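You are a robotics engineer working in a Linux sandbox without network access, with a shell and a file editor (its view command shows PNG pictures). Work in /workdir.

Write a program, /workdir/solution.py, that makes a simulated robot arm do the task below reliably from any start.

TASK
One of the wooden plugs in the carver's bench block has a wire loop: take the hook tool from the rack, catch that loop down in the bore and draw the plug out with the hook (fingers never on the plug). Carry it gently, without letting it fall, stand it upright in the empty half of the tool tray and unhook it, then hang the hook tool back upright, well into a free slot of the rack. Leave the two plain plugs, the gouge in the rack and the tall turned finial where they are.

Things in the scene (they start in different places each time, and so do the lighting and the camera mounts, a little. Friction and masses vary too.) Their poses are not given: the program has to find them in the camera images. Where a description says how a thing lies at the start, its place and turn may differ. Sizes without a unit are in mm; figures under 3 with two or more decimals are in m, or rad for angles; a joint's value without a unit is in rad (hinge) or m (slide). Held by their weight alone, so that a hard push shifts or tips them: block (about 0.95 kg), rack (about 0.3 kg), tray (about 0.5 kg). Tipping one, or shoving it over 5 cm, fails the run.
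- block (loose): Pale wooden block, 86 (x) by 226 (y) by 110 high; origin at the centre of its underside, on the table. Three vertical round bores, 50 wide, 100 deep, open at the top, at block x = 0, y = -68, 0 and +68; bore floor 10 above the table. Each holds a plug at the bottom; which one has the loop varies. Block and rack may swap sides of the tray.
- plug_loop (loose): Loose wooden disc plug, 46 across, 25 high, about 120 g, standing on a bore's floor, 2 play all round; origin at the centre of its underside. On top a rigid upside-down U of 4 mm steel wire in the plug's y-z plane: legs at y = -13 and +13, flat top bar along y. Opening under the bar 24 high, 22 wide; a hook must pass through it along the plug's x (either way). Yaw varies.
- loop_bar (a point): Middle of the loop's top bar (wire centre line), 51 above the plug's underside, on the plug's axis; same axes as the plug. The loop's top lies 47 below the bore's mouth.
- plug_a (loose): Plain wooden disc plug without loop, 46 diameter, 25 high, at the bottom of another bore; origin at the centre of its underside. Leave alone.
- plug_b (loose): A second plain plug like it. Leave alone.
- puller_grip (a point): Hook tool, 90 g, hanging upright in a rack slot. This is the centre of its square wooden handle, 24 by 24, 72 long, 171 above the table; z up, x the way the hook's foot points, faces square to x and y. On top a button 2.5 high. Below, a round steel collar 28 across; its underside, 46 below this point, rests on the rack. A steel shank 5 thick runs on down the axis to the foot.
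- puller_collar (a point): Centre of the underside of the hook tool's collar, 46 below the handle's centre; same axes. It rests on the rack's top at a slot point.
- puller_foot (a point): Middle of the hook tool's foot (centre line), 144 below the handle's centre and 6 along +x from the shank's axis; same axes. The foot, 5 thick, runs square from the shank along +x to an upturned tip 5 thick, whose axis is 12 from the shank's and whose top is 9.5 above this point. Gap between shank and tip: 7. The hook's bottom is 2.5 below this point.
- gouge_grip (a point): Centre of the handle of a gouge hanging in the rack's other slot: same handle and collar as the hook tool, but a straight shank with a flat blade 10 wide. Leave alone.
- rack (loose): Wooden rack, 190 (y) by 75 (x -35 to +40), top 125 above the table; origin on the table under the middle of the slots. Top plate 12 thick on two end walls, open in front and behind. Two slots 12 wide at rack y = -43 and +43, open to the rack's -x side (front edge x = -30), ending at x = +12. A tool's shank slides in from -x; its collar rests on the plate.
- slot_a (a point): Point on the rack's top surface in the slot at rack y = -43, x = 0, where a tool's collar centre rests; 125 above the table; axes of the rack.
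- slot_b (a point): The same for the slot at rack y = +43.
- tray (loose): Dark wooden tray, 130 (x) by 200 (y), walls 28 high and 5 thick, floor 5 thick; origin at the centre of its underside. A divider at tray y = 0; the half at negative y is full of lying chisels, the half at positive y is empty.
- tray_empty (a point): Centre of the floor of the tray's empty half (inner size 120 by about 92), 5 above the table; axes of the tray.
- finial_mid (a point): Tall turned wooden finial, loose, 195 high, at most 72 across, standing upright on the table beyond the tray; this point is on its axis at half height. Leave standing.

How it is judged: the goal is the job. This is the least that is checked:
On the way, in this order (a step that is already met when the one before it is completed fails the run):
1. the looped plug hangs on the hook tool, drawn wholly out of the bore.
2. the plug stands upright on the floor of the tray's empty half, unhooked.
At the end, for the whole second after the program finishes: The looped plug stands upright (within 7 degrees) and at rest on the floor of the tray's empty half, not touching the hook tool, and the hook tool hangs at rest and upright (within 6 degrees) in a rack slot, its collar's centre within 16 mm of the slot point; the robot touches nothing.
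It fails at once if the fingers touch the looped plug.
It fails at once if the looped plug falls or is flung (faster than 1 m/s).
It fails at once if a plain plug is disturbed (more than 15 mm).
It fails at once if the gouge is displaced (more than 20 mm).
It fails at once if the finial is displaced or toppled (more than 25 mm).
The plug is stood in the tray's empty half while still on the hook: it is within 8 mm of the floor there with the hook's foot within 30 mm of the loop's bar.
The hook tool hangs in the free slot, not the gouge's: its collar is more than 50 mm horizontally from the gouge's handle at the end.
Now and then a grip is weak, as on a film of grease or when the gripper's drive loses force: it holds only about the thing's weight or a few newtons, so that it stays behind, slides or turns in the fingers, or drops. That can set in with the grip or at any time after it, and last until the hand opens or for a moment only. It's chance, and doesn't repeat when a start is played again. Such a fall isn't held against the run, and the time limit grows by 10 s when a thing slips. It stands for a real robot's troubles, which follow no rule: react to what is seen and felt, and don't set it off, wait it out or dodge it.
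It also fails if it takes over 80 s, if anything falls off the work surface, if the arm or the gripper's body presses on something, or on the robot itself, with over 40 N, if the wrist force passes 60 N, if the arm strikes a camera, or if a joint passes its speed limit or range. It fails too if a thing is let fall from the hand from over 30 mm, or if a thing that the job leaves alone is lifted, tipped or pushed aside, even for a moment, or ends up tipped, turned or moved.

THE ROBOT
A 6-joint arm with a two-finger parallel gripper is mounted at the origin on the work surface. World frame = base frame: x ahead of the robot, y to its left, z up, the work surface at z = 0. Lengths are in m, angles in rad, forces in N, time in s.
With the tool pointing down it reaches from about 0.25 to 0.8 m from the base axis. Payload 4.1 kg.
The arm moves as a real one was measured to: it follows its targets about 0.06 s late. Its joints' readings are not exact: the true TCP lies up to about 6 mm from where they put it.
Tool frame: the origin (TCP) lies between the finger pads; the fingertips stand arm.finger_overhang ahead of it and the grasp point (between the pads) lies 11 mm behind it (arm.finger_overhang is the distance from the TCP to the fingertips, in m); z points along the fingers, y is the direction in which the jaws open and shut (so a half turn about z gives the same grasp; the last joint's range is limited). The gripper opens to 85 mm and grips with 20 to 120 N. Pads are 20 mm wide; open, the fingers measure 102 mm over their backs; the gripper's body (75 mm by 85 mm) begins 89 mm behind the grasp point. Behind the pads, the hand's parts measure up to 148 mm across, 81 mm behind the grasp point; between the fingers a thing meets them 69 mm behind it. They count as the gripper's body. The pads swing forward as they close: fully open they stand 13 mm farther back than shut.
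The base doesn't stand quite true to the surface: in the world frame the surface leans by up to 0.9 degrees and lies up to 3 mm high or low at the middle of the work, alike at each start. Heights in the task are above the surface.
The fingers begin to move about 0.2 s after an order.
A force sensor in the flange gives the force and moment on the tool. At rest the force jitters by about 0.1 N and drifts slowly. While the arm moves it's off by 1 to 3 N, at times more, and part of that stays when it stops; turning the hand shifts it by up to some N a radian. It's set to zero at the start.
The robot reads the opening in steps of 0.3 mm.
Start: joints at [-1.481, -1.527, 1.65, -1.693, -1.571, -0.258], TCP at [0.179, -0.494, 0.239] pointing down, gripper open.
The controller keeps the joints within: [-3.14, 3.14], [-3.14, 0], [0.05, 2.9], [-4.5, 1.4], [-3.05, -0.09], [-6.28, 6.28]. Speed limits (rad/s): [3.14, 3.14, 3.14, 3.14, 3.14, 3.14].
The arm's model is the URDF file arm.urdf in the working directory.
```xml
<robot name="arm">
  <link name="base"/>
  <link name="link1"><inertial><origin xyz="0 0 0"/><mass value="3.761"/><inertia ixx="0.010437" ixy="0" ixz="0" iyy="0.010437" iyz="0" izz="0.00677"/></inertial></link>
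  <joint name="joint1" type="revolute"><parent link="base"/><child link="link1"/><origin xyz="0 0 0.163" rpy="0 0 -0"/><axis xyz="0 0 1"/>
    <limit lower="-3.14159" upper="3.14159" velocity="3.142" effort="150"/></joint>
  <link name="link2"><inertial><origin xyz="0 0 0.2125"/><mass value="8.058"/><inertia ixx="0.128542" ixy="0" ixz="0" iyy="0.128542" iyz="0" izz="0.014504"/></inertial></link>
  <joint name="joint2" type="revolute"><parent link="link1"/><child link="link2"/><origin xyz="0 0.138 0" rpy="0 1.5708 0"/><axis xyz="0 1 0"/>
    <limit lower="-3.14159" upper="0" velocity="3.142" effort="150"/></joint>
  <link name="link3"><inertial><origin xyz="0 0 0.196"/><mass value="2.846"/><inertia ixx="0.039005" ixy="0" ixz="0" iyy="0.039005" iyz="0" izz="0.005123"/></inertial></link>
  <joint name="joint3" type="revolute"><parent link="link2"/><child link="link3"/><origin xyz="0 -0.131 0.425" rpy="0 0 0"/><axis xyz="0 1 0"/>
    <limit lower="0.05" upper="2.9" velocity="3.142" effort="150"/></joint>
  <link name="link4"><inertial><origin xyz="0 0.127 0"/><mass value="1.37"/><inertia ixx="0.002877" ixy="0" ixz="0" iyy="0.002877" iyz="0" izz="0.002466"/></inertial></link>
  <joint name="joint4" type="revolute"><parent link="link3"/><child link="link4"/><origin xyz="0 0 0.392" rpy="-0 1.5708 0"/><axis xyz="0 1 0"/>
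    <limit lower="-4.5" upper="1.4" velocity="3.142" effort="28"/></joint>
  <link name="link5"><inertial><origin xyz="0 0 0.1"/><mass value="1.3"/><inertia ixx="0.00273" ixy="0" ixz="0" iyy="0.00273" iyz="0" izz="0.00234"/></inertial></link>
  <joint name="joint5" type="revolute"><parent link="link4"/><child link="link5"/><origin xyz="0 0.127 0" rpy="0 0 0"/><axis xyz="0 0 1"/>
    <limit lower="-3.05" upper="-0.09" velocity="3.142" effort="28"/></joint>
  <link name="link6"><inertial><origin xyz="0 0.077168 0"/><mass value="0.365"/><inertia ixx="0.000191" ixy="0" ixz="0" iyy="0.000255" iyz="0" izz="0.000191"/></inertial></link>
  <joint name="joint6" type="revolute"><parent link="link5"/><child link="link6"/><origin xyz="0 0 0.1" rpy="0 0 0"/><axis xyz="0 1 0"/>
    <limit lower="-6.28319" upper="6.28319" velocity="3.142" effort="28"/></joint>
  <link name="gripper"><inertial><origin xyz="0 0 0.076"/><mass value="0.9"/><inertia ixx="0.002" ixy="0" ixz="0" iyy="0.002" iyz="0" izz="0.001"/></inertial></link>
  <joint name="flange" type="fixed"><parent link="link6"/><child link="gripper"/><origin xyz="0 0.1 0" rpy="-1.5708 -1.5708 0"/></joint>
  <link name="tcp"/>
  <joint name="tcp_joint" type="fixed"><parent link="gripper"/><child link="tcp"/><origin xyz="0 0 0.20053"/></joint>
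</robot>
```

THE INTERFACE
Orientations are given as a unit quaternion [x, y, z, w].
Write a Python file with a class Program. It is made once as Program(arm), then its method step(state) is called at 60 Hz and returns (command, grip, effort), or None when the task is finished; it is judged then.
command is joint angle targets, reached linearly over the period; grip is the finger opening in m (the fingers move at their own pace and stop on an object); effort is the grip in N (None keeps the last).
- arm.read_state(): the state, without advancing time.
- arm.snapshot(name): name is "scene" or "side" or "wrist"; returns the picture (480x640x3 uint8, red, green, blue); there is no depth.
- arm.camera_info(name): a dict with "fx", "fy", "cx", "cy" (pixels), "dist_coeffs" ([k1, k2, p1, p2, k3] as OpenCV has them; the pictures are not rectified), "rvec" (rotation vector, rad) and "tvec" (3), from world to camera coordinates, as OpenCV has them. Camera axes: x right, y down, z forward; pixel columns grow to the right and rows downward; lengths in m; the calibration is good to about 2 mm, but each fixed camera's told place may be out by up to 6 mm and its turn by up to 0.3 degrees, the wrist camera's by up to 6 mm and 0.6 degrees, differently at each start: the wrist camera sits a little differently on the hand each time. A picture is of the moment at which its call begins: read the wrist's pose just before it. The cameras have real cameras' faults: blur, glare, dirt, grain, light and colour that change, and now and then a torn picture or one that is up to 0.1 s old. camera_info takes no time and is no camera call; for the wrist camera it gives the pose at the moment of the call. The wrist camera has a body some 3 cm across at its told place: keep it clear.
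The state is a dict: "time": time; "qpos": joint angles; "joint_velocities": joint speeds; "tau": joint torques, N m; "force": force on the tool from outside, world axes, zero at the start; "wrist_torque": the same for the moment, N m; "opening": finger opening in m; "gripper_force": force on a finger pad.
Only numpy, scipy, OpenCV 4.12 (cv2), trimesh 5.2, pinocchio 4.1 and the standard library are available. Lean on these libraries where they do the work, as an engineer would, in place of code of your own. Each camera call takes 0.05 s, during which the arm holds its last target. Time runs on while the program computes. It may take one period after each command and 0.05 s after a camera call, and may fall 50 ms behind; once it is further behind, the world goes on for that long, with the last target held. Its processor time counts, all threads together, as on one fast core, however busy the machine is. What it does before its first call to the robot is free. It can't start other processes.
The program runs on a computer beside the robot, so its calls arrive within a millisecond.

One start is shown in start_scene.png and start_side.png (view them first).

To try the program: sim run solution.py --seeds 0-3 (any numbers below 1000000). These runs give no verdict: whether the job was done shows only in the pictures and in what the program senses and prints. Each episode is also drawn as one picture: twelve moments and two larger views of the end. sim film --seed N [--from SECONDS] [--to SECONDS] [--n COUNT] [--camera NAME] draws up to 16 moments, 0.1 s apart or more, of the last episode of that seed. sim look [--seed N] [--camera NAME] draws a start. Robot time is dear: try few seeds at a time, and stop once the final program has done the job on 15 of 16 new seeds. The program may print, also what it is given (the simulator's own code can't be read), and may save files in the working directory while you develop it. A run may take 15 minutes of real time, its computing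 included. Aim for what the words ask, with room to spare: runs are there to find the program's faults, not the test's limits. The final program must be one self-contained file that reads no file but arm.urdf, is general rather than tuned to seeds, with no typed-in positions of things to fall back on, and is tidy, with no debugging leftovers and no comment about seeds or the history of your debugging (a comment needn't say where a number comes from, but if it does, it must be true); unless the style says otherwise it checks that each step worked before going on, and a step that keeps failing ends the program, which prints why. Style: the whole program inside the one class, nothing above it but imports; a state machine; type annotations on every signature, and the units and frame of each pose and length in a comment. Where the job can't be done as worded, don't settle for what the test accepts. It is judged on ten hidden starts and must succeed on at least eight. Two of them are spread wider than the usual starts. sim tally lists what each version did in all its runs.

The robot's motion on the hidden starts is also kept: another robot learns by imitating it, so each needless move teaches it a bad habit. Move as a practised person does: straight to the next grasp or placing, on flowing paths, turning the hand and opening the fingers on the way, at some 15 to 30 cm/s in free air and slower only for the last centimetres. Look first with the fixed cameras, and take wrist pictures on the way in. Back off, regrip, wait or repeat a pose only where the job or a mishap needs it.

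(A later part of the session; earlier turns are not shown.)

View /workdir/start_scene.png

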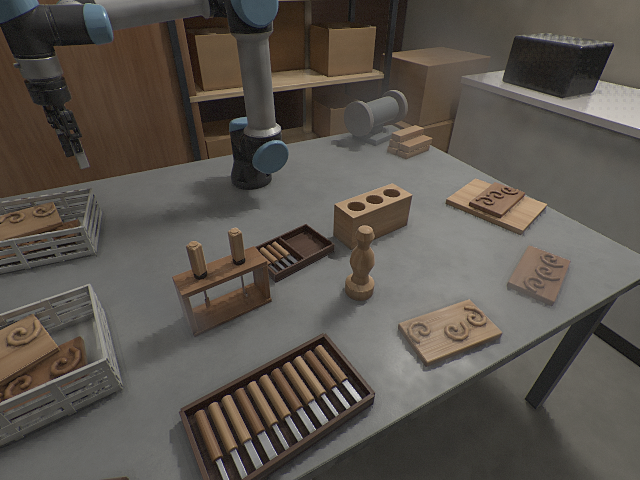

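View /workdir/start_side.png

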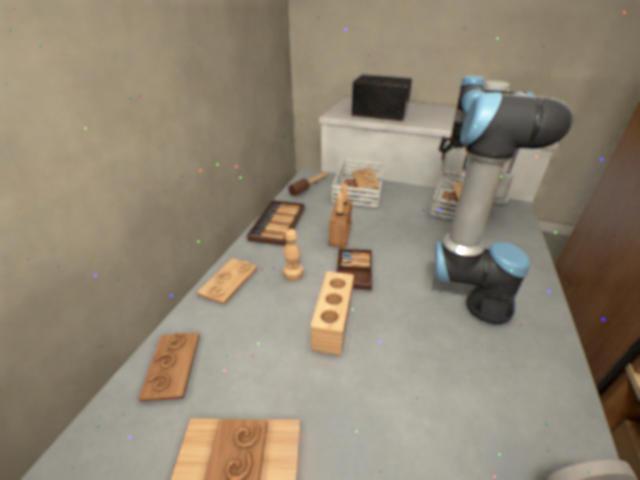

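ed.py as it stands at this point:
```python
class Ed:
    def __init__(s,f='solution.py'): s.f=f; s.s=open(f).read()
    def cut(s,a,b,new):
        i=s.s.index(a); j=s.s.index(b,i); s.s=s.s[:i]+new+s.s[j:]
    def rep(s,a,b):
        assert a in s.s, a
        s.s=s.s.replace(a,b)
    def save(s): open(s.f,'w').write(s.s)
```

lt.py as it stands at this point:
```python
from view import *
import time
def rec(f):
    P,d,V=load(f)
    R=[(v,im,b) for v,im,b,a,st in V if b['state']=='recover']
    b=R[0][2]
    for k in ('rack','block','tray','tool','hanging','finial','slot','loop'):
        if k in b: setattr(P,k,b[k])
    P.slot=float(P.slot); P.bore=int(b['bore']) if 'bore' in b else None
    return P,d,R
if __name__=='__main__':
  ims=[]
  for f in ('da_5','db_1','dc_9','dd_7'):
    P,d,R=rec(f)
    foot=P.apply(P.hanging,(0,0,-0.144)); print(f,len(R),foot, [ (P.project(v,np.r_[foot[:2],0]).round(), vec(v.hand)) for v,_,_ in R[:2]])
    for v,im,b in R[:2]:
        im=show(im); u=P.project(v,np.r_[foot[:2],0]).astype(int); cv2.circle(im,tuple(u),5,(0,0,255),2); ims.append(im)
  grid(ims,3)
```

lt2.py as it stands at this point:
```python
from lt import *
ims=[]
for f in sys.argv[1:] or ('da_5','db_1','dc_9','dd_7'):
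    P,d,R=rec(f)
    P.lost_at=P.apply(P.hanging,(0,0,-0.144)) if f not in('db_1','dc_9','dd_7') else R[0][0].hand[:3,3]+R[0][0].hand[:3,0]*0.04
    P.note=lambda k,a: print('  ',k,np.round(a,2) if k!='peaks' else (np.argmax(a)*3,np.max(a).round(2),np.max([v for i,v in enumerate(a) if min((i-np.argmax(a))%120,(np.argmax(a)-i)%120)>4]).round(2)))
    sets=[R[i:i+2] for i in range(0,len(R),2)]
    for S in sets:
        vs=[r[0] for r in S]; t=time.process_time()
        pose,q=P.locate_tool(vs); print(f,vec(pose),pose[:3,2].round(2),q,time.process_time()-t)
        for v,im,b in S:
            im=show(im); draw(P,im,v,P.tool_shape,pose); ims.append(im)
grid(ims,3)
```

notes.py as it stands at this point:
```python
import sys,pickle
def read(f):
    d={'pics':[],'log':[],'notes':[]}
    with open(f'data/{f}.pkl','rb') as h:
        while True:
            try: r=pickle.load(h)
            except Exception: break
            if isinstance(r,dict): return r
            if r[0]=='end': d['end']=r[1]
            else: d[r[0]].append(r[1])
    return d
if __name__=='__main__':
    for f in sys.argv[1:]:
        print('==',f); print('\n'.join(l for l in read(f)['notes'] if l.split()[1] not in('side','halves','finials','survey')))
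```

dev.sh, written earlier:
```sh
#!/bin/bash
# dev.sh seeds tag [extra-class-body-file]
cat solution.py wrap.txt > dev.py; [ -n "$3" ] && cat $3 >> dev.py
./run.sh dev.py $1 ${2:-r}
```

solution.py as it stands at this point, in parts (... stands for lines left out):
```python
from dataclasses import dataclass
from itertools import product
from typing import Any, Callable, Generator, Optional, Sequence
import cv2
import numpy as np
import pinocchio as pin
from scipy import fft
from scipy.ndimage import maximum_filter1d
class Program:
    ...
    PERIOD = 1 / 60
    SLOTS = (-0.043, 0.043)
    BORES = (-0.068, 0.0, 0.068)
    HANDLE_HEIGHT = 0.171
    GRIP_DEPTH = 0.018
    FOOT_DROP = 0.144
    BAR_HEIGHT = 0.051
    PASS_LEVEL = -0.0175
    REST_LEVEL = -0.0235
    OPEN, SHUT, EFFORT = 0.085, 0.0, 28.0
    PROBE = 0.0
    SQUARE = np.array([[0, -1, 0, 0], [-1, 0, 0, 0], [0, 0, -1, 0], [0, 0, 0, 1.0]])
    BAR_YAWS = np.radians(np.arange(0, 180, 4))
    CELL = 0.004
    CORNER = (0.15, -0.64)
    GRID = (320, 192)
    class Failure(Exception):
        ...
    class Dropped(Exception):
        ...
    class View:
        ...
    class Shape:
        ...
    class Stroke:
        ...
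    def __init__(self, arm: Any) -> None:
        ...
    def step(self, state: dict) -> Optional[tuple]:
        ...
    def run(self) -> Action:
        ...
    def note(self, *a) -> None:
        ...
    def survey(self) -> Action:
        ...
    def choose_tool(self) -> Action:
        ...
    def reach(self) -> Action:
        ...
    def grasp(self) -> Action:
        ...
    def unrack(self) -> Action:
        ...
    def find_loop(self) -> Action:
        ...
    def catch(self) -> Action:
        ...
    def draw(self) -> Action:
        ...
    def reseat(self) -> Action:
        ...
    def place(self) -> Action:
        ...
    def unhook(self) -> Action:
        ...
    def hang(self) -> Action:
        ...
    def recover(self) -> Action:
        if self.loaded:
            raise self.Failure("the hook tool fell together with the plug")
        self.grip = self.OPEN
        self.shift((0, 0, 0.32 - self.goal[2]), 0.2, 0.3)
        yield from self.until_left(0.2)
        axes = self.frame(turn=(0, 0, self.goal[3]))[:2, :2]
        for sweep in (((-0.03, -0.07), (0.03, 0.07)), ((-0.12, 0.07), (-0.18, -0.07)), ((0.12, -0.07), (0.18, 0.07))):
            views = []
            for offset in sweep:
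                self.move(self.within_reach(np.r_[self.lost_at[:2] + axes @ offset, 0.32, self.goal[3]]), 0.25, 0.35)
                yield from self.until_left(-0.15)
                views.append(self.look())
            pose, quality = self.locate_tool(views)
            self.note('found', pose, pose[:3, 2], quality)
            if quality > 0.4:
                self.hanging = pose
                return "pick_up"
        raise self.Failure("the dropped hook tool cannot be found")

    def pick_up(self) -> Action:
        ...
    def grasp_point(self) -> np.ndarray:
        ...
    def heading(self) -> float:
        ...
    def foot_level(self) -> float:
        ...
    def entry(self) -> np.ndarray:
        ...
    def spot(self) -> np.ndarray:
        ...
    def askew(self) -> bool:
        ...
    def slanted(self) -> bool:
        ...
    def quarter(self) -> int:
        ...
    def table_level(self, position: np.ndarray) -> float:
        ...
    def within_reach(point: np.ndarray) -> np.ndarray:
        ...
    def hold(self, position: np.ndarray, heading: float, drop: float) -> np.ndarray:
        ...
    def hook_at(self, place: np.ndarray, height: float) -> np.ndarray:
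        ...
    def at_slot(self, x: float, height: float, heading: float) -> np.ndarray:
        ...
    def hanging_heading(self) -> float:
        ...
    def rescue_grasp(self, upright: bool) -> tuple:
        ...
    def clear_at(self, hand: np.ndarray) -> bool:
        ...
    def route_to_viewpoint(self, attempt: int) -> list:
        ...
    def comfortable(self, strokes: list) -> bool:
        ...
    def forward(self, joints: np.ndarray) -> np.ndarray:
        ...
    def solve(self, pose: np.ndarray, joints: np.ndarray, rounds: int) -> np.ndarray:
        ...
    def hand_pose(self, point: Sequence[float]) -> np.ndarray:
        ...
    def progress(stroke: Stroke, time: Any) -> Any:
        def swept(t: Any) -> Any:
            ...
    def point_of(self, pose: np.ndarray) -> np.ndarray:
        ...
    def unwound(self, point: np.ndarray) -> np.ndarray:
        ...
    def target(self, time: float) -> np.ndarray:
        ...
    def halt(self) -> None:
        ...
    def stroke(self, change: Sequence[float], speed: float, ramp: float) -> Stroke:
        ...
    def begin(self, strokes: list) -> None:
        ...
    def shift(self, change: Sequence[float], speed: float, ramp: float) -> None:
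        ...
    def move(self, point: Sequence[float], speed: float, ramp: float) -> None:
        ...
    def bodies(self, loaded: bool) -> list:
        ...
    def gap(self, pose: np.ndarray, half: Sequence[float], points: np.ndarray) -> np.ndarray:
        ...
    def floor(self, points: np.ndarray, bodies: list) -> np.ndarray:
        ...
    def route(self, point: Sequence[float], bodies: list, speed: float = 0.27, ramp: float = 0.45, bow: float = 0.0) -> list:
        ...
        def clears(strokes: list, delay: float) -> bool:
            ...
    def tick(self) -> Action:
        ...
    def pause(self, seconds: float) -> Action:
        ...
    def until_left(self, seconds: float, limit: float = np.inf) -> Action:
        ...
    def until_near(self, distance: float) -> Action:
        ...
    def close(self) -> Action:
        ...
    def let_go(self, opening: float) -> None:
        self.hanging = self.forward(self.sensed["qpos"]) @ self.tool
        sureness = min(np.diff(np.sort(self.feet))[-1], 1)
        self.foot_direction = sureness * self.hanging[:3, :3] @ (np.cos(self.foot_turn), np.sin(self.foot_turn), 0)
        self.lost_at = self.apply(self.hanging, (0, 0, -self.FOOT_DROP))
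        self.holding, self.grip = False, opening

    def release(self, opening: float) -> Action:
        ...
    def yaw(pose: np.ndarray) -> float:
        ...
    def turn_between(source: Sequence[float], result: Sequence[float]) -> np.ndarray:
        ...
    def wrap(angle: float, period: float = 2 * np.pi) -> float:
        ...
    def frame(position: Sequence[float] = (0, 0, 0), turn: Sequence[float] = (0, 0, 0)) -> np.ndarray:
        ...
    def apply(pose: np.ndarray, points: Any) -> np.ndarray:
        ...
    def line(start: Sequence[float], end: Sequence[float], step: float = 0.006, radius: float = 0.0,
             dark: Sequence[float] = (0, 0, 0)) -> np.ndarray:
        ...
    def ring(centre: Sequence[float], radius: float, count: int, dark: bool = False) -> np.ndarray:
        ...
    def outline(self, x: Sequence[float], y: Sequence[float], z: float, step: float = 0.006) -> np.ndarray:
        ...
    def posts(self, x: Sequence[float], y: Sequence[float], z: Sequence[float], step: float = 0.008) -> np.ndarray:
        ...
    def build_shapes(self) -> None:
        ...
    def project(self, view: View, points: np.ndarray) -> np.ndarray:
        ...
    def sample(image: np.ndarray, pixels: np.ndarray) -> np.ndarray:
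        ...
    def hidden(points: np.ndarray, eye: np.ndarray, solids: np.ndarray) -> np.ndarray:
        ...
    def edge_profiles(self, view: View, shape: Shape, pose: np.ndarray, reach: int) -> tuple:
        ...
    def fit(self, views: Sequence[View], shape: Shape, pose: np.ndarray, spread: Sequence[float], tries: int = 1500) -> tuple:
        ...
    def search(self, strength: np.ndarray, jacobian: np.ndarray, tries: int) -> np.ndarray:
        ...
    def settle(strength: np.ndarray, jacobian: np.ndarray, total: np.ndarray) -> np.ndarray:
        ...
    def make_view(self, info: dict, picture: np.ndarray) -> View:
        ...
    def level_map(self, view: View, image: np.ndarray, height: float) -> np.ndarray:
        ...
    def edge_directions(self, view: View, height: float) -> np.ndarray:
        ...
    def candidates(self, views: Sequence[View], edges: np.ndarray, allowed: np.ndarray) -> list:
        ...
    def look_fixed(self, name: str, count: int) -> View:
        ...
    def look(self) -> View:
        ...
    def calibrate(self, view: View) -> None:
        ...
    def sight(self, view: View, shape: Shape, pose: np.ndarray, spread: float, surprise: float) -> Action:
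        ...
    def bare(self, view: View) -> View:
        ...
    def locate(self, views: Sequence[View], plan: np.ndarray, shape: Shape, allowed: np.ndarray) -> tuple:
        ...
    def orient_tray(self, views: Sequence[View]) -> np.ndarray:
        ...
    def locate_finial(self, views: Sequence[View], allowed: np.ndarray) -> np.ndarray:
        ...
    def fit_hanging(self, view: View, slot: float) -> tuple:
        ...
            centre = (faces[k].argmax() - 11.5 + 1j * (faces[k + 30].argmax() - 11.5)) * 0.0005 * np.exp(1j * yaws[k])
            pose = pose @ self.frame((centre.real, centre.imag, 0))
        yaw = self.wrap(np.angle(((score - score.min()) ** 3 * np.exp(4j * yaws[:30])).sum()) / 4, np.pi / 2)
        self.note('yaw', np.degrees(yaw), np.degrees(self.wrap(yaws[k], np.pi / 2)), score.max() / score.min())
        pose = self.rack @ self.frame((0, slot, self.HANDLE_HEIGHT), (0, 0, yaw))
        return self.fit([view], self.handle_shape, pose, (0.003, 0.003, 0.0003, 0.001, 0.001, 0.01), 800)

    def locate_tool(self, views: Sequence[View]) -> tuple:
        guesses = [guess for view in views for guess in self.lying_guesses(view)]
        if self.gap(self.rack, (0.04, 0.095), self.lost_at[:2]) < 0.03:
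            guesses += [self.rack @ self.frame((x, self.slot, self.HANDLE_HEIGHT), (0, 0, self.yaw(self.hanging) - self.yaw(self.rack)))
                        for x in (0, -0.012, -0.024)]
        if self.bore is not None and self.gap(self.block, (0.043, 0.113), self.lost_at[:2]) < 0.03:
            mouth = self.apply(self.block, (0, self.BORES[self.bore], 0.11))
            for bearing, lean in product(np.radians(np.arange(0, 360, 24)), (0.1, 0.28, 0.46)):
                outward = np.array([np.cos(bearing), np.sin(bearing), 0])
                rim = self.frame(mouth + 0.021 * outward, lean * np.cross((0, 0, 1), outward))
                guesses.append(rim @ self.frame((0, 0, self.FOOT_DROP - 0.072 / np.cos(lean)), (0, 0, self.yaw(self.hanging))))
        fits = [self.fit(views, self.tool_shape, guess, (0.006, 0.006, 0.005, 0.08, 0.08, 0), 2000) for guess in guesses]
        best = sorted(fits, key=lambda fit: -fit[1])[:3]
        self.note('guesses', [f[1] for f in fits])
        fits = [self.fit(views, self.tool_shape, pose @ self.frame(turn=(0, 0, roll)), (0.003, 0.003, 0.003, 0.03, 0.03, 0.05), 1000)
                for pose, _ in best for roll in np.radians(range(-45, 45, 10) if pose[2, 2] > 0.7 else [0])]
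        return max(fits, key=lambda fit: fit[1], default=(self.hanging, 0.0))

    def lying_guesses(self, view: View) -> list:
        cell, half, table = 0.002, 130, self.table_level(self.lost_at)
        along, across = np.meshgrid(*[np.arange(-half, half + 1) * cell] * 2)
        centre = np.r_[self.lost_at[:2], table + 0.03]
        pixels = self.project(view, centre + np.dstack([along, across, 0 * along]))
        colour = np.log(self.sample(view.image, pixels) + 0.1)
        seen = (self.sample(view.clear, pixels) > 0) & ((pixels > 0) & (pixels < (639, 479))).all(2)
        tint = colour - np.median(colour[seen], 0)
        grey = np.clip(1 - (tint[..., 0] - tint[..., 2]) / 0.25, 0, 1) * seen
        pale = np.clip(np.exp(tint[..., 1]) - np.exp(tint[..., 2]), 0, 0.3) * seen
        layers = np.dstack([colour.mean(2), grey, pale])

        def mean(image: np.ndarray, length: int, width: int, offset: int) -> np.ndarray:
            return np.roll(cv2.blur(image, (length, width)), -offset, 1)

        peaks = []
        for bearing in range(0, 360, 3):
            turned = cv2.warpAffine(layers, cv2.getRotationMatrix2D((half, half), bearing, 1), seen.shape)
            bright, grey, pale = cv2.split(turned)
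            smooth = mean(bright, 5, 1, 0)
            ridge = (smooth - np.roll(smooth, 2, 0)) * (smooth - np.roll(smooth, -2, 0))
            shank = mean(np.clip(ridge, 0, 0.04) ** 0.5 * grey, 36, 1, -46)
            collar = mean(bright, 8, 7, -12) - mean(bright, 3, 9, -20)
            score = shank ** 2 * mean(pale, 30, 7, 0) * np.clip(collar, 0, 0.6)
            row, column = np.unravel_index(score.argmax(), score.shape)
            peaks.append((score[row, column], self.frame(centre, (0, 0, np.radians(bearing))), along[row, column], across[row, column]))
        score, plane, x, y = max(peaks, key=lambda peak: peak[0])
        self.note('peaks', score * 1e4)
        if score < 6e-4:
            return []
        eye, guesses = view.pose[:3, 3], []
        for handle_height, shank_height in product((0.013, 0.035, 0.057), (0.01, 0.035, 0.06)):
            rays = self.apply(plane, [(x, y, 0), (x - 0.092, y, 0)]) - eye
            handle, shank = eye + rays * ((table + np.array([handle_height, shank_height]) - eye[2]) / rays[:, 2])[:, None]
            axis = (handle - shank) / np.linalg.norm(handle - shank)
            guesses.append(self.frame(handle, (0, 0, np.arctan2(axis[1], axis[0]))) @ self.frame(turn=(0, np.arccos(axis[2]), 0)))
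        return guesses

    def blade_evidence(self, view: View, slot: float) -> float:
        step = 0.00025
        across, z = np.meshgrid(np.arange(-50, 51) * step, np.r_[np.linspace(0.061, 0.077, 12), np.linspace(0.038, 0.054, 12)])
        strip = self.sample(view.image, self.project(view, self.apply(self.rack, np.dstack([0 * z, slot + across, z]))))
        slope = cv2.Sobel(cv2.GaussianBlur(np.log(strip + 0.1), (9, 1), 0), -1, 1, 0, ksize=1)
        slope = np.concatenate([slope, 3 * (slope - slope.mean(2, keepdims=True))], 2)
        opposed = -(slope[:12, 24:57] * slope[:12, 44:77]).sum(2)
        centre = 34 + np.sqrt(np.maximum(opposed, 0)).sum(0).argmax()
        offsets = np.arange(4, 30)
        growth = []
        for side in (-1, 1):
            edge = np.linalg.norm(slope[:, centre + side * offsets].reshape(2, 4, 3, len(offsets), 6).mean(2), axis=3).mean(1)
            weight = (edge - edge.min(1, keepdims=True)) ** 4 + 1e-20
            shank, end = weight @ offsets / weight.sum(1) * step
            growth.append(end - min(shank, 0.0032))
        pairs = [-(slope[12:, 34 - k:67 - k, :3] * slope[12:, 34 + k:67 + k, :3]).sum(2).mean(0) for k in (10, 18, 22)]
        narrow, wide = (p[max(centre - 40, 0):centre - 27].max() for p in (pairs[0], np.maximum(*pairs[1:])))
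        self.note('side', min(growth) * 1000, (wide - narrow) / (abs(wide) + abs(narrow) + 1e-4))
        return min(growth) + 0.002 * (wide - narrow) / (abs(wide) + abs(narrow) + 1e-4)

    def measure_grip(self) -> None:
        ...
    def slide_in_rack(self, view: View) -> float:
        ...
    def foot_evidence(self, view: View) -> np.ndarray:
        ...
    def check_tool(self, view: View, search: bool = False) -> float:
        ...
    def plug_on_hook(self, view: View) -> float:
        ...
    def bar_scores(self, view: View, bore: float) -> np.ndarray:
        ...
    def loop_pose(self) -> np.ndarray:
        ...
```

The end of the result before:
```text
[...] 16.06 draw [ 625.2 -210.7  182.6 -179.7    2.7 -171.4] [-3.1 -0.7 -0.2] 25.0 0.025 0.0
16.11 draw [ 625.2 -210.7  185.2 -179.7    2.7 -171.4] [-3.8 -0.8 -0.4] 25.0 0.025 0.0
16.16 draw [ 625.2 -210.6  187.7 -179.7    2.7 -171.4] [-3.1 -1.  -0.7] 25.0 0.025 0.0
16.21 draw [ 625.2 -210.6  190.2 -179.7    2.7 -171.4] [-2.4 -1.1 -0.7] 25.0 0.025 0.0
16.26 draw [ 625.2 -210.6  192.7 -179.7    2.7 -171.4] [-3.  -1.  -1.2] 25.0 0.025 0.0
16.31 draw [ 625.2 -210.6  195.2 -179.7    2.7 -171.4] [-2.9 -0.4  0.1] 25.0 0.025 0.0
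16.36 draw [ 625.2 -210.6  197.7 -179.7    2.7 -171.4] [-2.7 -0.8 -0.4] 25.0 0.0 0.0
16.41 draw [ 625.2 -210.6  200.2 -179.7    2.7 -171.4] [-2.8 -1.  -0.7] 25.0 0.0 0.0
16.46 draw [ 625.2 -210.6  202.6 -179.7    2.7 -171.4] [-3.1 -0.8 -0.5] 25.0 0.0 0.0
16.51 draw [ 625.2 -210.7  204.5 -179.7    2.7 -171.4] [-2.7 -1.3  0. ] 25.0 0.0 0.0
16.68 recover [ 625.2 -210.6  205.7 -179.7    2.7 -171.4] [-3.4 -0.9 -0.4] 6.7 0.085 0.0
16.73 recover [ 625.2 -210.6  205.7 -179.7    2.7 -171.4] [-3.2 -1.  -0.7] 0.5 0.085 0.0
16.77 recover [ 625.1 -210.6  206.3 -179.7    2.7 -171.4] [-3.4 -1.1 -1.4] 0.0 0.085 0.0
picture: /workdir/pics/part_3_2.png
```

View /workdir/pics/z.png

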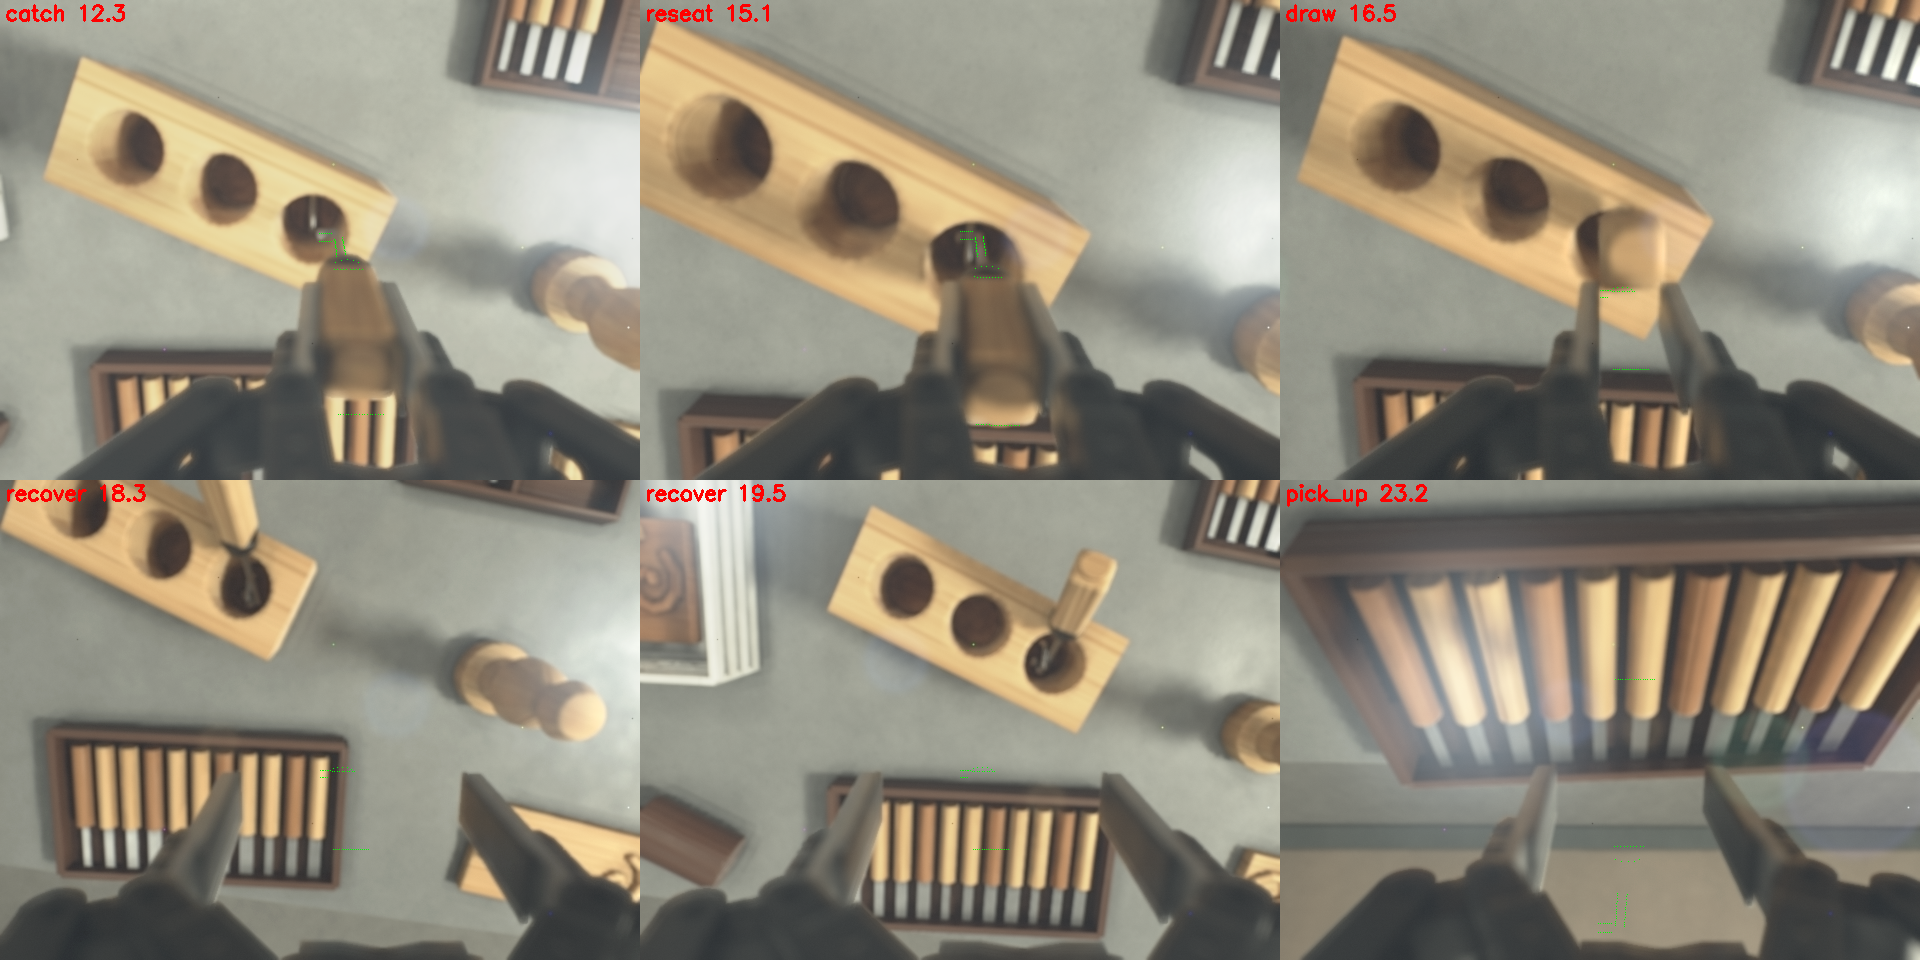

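```bash
cd /workdir && cat > e1.py <<'E'
from ed import Ed
e=Ed()
e.cut("    def locate_tool(","    def lying_guesses(",'''    def locate_tool(self, views: Sequence[View]) -> Optional[np.ndarray]:
        for upright in (True, False):
            guesses = self.upright_guesses() if upright else [guess for view in views for guess in self.lying_guesses(view)]
            fits = [self.fit(views, self.tool_shape, guess, (0.006, 0.006, 0.005, 0.08, 0.08, 0), 2000) for guess in guesses]
            fits = [self.fit(views, self.tool_shape, pose @ self.frame(turn=(0, 0, roll)), (0.003, 0.003, 0.003, 0.03, 0.03, 0.05), 1000)
                    for pose, _ in sorted(fits, key=lambda fit: -fit[1])[:3] for roll in np.radians(range(-45, 45, 10) if upright else [0])]
            pose, quality = max(fits, key=lambda fit: fit[1], default=(None, 0.0))
            self.note('found', pose, quality)
            if quality > (0.43 if upright else 0.38):
                return pose
        return None

    def upright_guesses(self) -> list:
        turn = (0, 0, self.yaw(self.hanging))
        if self.gap(self.rack, (0.04, 0.095), self.lost_at[:2]) < 0.03:
            return [self.frame(self.apply(self.rack, (x, self.slot, self.HANDLE_HEIGHT)), turn) for x in (0, -0.012, -0.024)]
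        mouth = min(self.apply(self.block, [(0, y, 0.11) for y in self.BORES]), key=lambda point: np.linalg.norm(point - self.lost_at))
        if np.linalg.norm((mouth - self.lost_at)[:2]) > 0.06:
            return []
        guesses = []
        for bearing, lean in product(np.radians(np.arange(0, 360, 24)), (0.1, 0.28, 0.46)):
            outward = np.array([np.cos(bearing), np.sin(bearing), 0])
            rim = self.frame(mouth + 0.021 * outward, lean * np.cross((0, 0, 1), outward))
            guesses.append(rim @ self.frame((0, 0, self.FOOT_DROP - 0.072 / np.cos(lean)), turn))
        return guesses

''')
e.rep('''            pose, quality = self.locate_tool(views)
            self.note('found', pose, pose[:3, 2], quality)
            if quality > 0.4:
''','''            pose = self.locate_tool(views)
            if pose is not None:
''')
e.rep("        self.lost_at = self.apply(self.hanging, (0, 0, -self.FOOT_DROP))\n","        self.lost_at = self.forward(self.sensed[\"qpos\"])[:3, 3]\n")
e.rep("            shank = mean(np.clip(ridge, 0, 0.04) ** 0.5 * grey, 36, 1, -46)\n","""            wire = cv2.dilate(np.clip(ridge, 0, 0.04) ** 0.5 * grey, np.ones((2, 1)))
            shank = np.min([mean(wire, 13, 1, offset) for offset in (-33, -45, -57)], 0)
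""")
e.rep("            score = shank ** 2 * mean(pale, 30, 7, 0) * np.clip(collar, 0, 0.6)\n","""            handle = mean(pale, 30, 7, 0)
            handle = np.maximum(handle - 0.8 * np.minimum(np.roll(handle, 12, 0), np.roll(handle, -12, 0)), 0)
            score = shank ** 2 * handle * np.clip(collar, 0, 0.6)
""")
e.save()
E
python3 e1.py
cat > lt2.py <<'E'
from lt import *
ims=[]
for f in sys.argv[1:] or ('da_5','db_1','dc_9','dd_7','de_2'):
    P,d,R=rec(f)
    P.lost_at=P.hanging[:3,3] if f not in('dc_9','dd_7') else R[0][0].hand[:3,3]+R[0][0].hand[:3,0]*0.04
    if f=='dc_9': P.lost_at=P.apply(P.block,(0,P.BORES[P.bore],0.2))
    if f=='de_2': P.lost_at=np.array([0.625,-0.21,0.2])
    P.note=lambda k,*a: print('  ',k,[vec(x) if np.ndim(x)==2 else x for x in a])
    sets=[R[i:i+2] for i in range(0,len(R),2)][:2]
    for S in sets:
        vs=[r[0] for r in S]; t=time.process_time()
        pose=P.locate_tool(vs); print(f,time.process_time()-t)
        if f in('de_2','dc_9'): [P.lying_guesses(v) for v in vs]
        for v,im,b in S:
            im=show(im); pose is None or draw(P,im,v,P.tool_shape,pose); ims.append(im)
grid(ims,4)
E
OMP_NUM_THREADS=1 python3 lt2.py
```

View /workdir/pics/z.png

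```text
   found [None, 0.0]
   peaks [np.float32(9.975528)]
   peaks [np.float32(54.678787)]
   found [array([398.3, -52.6,   7.4, 171.5,  85.2, -78.8]), 0.4438013434410095]
da_5 1.4635087169999998
   found [None, 0.0]
   peaks [np.float32(65.550446)]
   peaks [np.float32(11.437565)]
   found [array([572.8, 418.3,   5.6, 171.3,  78.7,  77.4]), 0.4098052680492401]
db_1 1.316308062
   found [None, 0.0]
   peaks [np.float32(0.70586705)]
   peaks [np.float32(71.993324)]
   found [array([ 237.9,  374.9,    6.1,  128.6,   84.7, -129.9]), 0.41359296441078186]
db_1 1.2601543729999998
   found [array([640.9, 177.2, 162.9, -25.6,  -3.1,  -1.8]), 0.5957671999931335]
dc_9 0.7312024199999998
   peaks [np.float32(4.1731167)]
   found [None, 0.0]
   peaks [np.float32(31.002367)]
   found [array([ 579.8,   62.1,    8.2, -165. ,   86.1,   96. ]), 0.7771940231323242]
dd_7 0.6138463309999995
   found [array([ 577.9, -218.9,  166.9,   25.4,    8.8,  -98.9]), 0.47616490721702576]
de_2 1.2825078660000004
   peaks [np.float32(2.6503975)]
   peaks [np.float32(1.753401)]
   found [array([ 576.1, -217.9,  167.6,   14.6,   17.8, -118. ]), 0.4099201560020447]
   peaks [np.float32(5.056417)]
   peaks [np.float32(3.3790467)]
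   found [None, 0.0]
de_2 2.4427682219999998
   peaks [np.float32(5.056417)]
   peaks [np.float32(3.3790467)]
```

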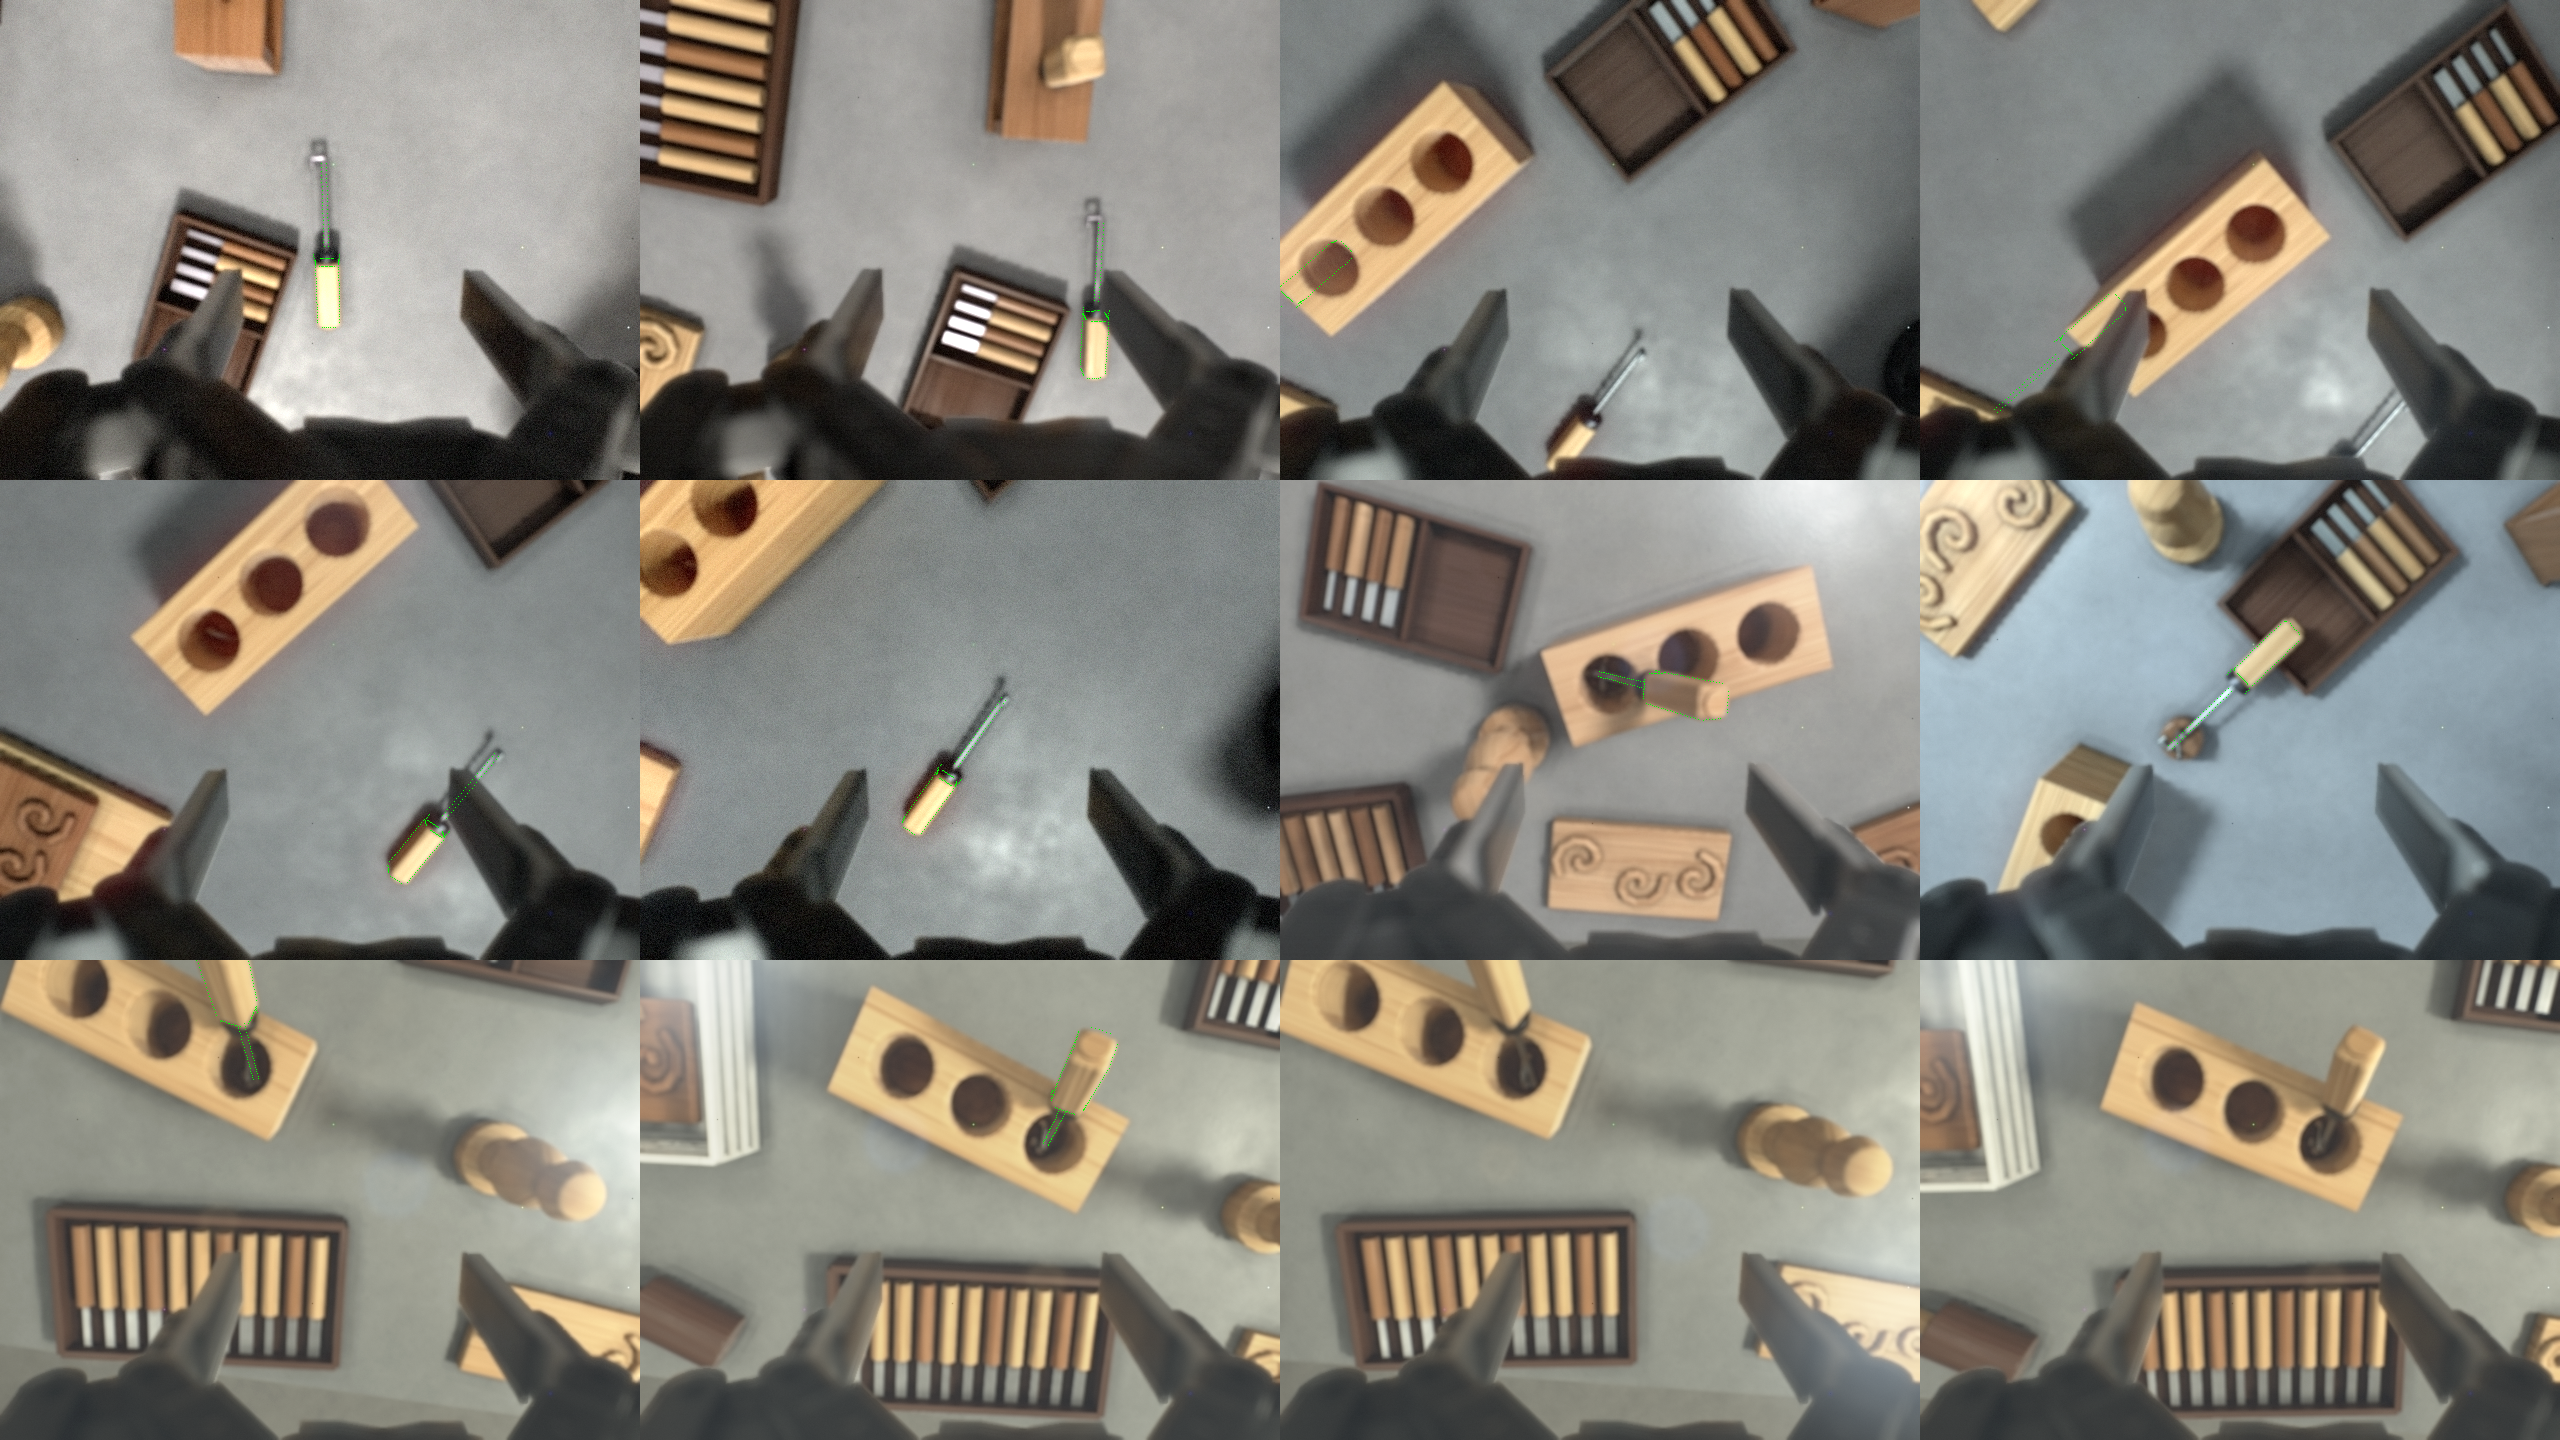

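```bash
cd /workdir && cat > e1.py <<'E'
from ed import Ed
e=Ed()
e.rep("[guess for view in views for guess in self.lying_guesses(view)]","self.lying_guesses(views)")
e.rep("if quality > (0.43 if upright else 0.38):","if quality > (0.39 if upright else 0.33):")
e.rep("    def lying_guesses(self, view: View) -> list:\n        cell, half, table = 0.002, 130, self.table_level(self.lost_at)\n",'''    def lying_guesses(self, views: Sequence[View]) -> list:
        score, points, eye = max(((*self.lying_match(view), view.pose[:3, 3]) for view in views), key=lambda match: match[0])
        self.note('peak', score * 1e4)
        if score < 0.0015:
            return []
        guesses = []
        for heights in product((0.013, 0.035, 0.057), (0.01, 0.035, 0.06)):
            rays = points - eye
            handle, shank = eye + rays * ((self.table_level(points[0]) + np.array(heights) - eye[2]) / rays[:, 2])[:, None]
            axis = (handle - shank) / np.linalg.norm(handle - shank)
            guesses.append(self.frame(handle, (0, 0, np.arctan2(axis[1], axis[0]))) @ self.frame(turn=(0, np.arccos(axis[2]), 0)))
        return guesses

    def lying_match(self, view: View) -> tuple:
        cell, half, table = 0.002, 130, self.table_level(self.lost_at)
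''')
e.cut("            peaks.append((score[row","    def blade_evidence(",'''            x, y = along[row, column], across[row, column]
            peaks.append((score[row, column], self.apply(self.frame(centre, (0, 0, np.radians(bearing))), [(x, y, 0), (x - 0.092, y, 0)])))
        return max(peaks, key=lambda peak: peak[0])

''')
e.save()
E
python3 e1.py; sed -i '/P.lying_guesses(v)/d' lt2.py; OMP_NUM_THREADS=1 python3 lt2.py | grep -v None
cat > weak.sh <<'E'
#!/bin/bash
# weak.sh seeds tag state delay force : pad force servoed to <force> N from that moment until the hand opens
cat > x_$2.txt <<F
    t0=None; cmd=None; over=False
    def tamper(s,st,r):
        if s.cur=='$3' and s.t0 is None: s.t0=st['time']
        if s.t0 is None or s.over or st['time']<s.t0+$4: return r
        if r[1]>0.01: s.over=True; return r
        if s.cmd is None: s.cmd=st['opening']-0.0003
        s.cmd+=0.55e-6*(st['gripper_force']-$5)
        return r[0],s.cmd,r[2]
$6
F
./dev.sh $1 $2 x_$2.txt
E
chmod +x weak.sh; ./weak.sh 3 wa find_loop 0.0 0.9; python3 notes.py wa_3 | cut -c1-200 | tail -n +14; python3 -c "
from notes import read
print([(round(l[0]['time'],1),round(l[0]['gripper_force'],2),round(l[2]*1e3,2)) for l in read('wa_3')['log'][::20]])"
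```

```text
   peak [np.float32(54.678787)]
   found [array([398.6, -52.8,   7.8, 164.1,  84.9, -86.3]), 0.4337122440338135]
da_5 1.1553854540000001
   peak [np.float32(65.550446)]
   found [array([ 265.3,  356.5,   45.2, -178.9,   86.3,  -75. ]), 0.3654029071331024]
db_1 1.0509583599999996
   peak [np.float32(71.993324)]
   found [array([ 238. ,  374.9,    6.1,  132.5,   85.1, -125.9]), 0.41962459683418274]
db_1 1.072399875
   found [array([640.9, 177.2, 162.9, -25.6,  -3.1,  -1.8]), 0.5957671999931335]
dc_9 0.8293973870000002
   peak [np.float32(31.002367)]
   found [array([ 581.3,   59.1,   23.2,  -13.4,   72.7, -110.5]), 0.7832092046737671]
dd_7 0.5622831179999999
   found [array([ 577.9, -218.9,  166.9,   25.4,    8.8,  -98.9]), 0.47616490721702576]
de_2 1.3541721310000003
   found [array([ 576.1, -217.9,  167.6,   14.6,   17.8, -118. ]), 0.4099201560020447]
de_2 1.174739762999999
seed 3: ran (27.84 s, 0.69 s of it while the program computed)
  peaks (forces smoothed over 0.04 s; joint_speed as a share of its limit): {'wrist_N': 4.5, 'joint_speed': 0.63}
  printed:
seed 3 drawn, picture: /workdir/pics/film_38_3.png
1 run
4.65 unrack
4.65 grip [0.2, 0.0, -18.0, -179.4, 0.0, -90.0] 0.35
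5.10 slide 1.46 (0.60 0.60 0.60)
5.65 find_loop
9.15 sight [528.2, 361.7, -5.7, 0.0, 0.0, -13.3] 0.73
9.15 tool [0.2, -0.0, -17.2, -179.3, -0.0, -90.0] [-1.55, 0.02, 126.78] 0.64
9.15 bars [0.06, 0.05, 0.0]
9.75 sight [528.4, 361.9, -7.4, -0.0, 0.0, -13.1] 0.71
9.75 tool [0.2, -0.0, -16.8, -179.5, 0.0, -90.0] [-1.17, -0.11, 127.15] 0.54
9.75 bars [0.07, 0.02, 0.35]
9.75 catch
11.03 sight [528.4, 361.0, -6.8, -0.3, -0.1, -13.3] 0.71
11.03 tool [0.2, -0.0, -17.2, -179.3, -0.2, -90.0] [-1.58, 0.41, 126.84] 0.54
11.03 feet [4.83, 2.25, -4.17, -2.19] [1.47, 0.0, 0.06, 0.0]
11.03 loop [0.1, 67.4, 61.0, 0.0, 0.0, -81.0] 0.77
12.78 draw
13.58 wide [-2.3, 0.1, 5.1, -179.8, 0.1, -90.0] 0.71
13.58 tool [-2.3, 0.1, 5.1, -179.8, 0.1, -90.0] [-2.86, -0.16, 149.13] 0.71
13.58 reseat
14.92 grip 23.40 31.61
14.92 wide [-1.9, -0.0, -10.9, -179.2, -0.0, -90.0] 0.66
14.92 tool [-2.4, 0.0, -9.9, -179.4, -0.0, -90.0] [-3.9, 0.1, 134.05] 0.66
15.57 draw
16.38 tool [-2.4, 0.0, -10.3, -178.9, 0.1, -90.0] [-5.28, -0.15, 133.63] 0.66
17.44 tool [-2.4, 0.0, -10.6, -178.7, 0.0, -90.0] [-5.68, -0.09, 133.39] 0.63
17.44 left -0.08 0.77
17.44 place
19.56 sight [530.0, 90.8, -6.3, -0.0, -0.2, -2.2] 0.72
19.56 level -4.82
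19.56 tool [-2.4, 0.0, -10.5, -178.7, 0.0, -90.0] [-5.68, -0.06, 133.51] 0.58
20.81 unhook
21.73 tool [-2.4, 0.0, -10.1, -179.0, -0.2, -90.0] [-4.91, 0.48, 133.92] 0.50
21.73 plug [-1.9, -2.5, 0.0, 0.0, 0.0, 0.0] 0.73
21.73 hooked [0.7, 4.0, 0.0, 0.0, 0.0, 0.0] 0.23
21.73 hang
24.31 wide [-3.3, 0.0, -7.4, 179.0, 0.0, -90.0] 0.41
24.31 tool [-2.4, 0.0, -10.1, -179.2, -0.2, -90.0] [-4.44, 0.52, 133.85] 0.38
24.31 rack [-0.6, 0.5, -0.0, 0.0, 0.0, -0.1] 0.55
26.49 yaw -18.86 -18.00 5.37
26.49 hanging [-0.6, -46.3, 170.9, 0.0, 0.0, -18.9] 0.45
26.49 END
[(0.0, 0.0, 85.0), (1.0, 0.0, 85.0), (1.4, 0.0, 85.0), (1.7, 0.0, 85.0), (2.0, 0.0, 85.0), (2.4, 0.0, 85.0), (2.8, 0.0, 85.0), (3.1, 0.0, 85.0), (3.4, 0.0, 85.0), (3.8, 0.0, 48.0), (4.1, 0.0, 48.0), (4.5, 0.0, 0.0), (4.8, 29.49, 0.0), (5.2, 29.49, 0.0), (5.6, 29.49, 0.0), (5.9, 29.48, 23.35), (6.2, 24.49, 23.66), (6.6, 12.02, 23.84), (6.9, 5.6, 23.92), (7.2, 2.82, 23.95), (7.6, 1.64, 23.97), (7.9, 1.22, 23.97), (8.2, 1.04, 23.98), (8.6, 0.97, 23.98), (8.9, 0.93, 23.98), (9.3, 0.92, 23.98), (9.6, 0.91, 23.98), (10.0, 0.91, 23.98), (10.3, 0.9, 23.98), (10.7, 0.9, 23.98), (11.0, 0.9, 23.98), (11.4, 0.9, 23.98), (11.7, 0.9, 23.98), (12.1, 0.89, 23.98), (12.4, 0.9, 23.98), (12.7, 0.9, 23.98), (13.1, 0.9, 23.98), (13.4, 0.62, 23.98), (13.8, 0.36, 23.97), (14.2, 1.22, 23.97), (14.5, 1.83, 0.0), (14.8, 31.6, 0.0), (15.3, 31.61, 0.0), (15.6, 31.61, 0.0), (15.9, 31.31, 0.0), (16.3, 31.31, 0.0), (16.7, 31.31, 0.0), (17.0, 31.31, 0.0), (17.3, 31.31, 0.0), (17.7, 31.33, 0.0), (18.0, 31.4, 0.0), (18.4, 31.4, 0.0), (18.7, 31.4, 0.0), (19.0, 31.4, 0.0), (19.4, 31.4, 0.0), (19.8, 31.39, 0.0), (20.1, 31.39, 0.0), (20.4, 31.39, 0.0), (20.8, 31.5, 0.0), (21.1, 31.53, 0.0), (21.4, 31.53, 0.0), (21.8, 31.53, 0.0), (22.1, 31.54, 0.0), (22.5, 31.58, 0.0), (22.8, 31.62, 0.0), (23.1, 31.63, 0.0), (23.5, 31.63, 0.0), (23.8, 31.63, 0.0), (24.1, 31.63, 0.0), (24.6, 31.63, 0.0), (24.9, 31.63, 0.0), (25.3, 31.63, 0.0), (25.6, 31.63, 60.0), (25.9, 0.0, 60.0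), (26.3, 0.0, 60.0)]
```

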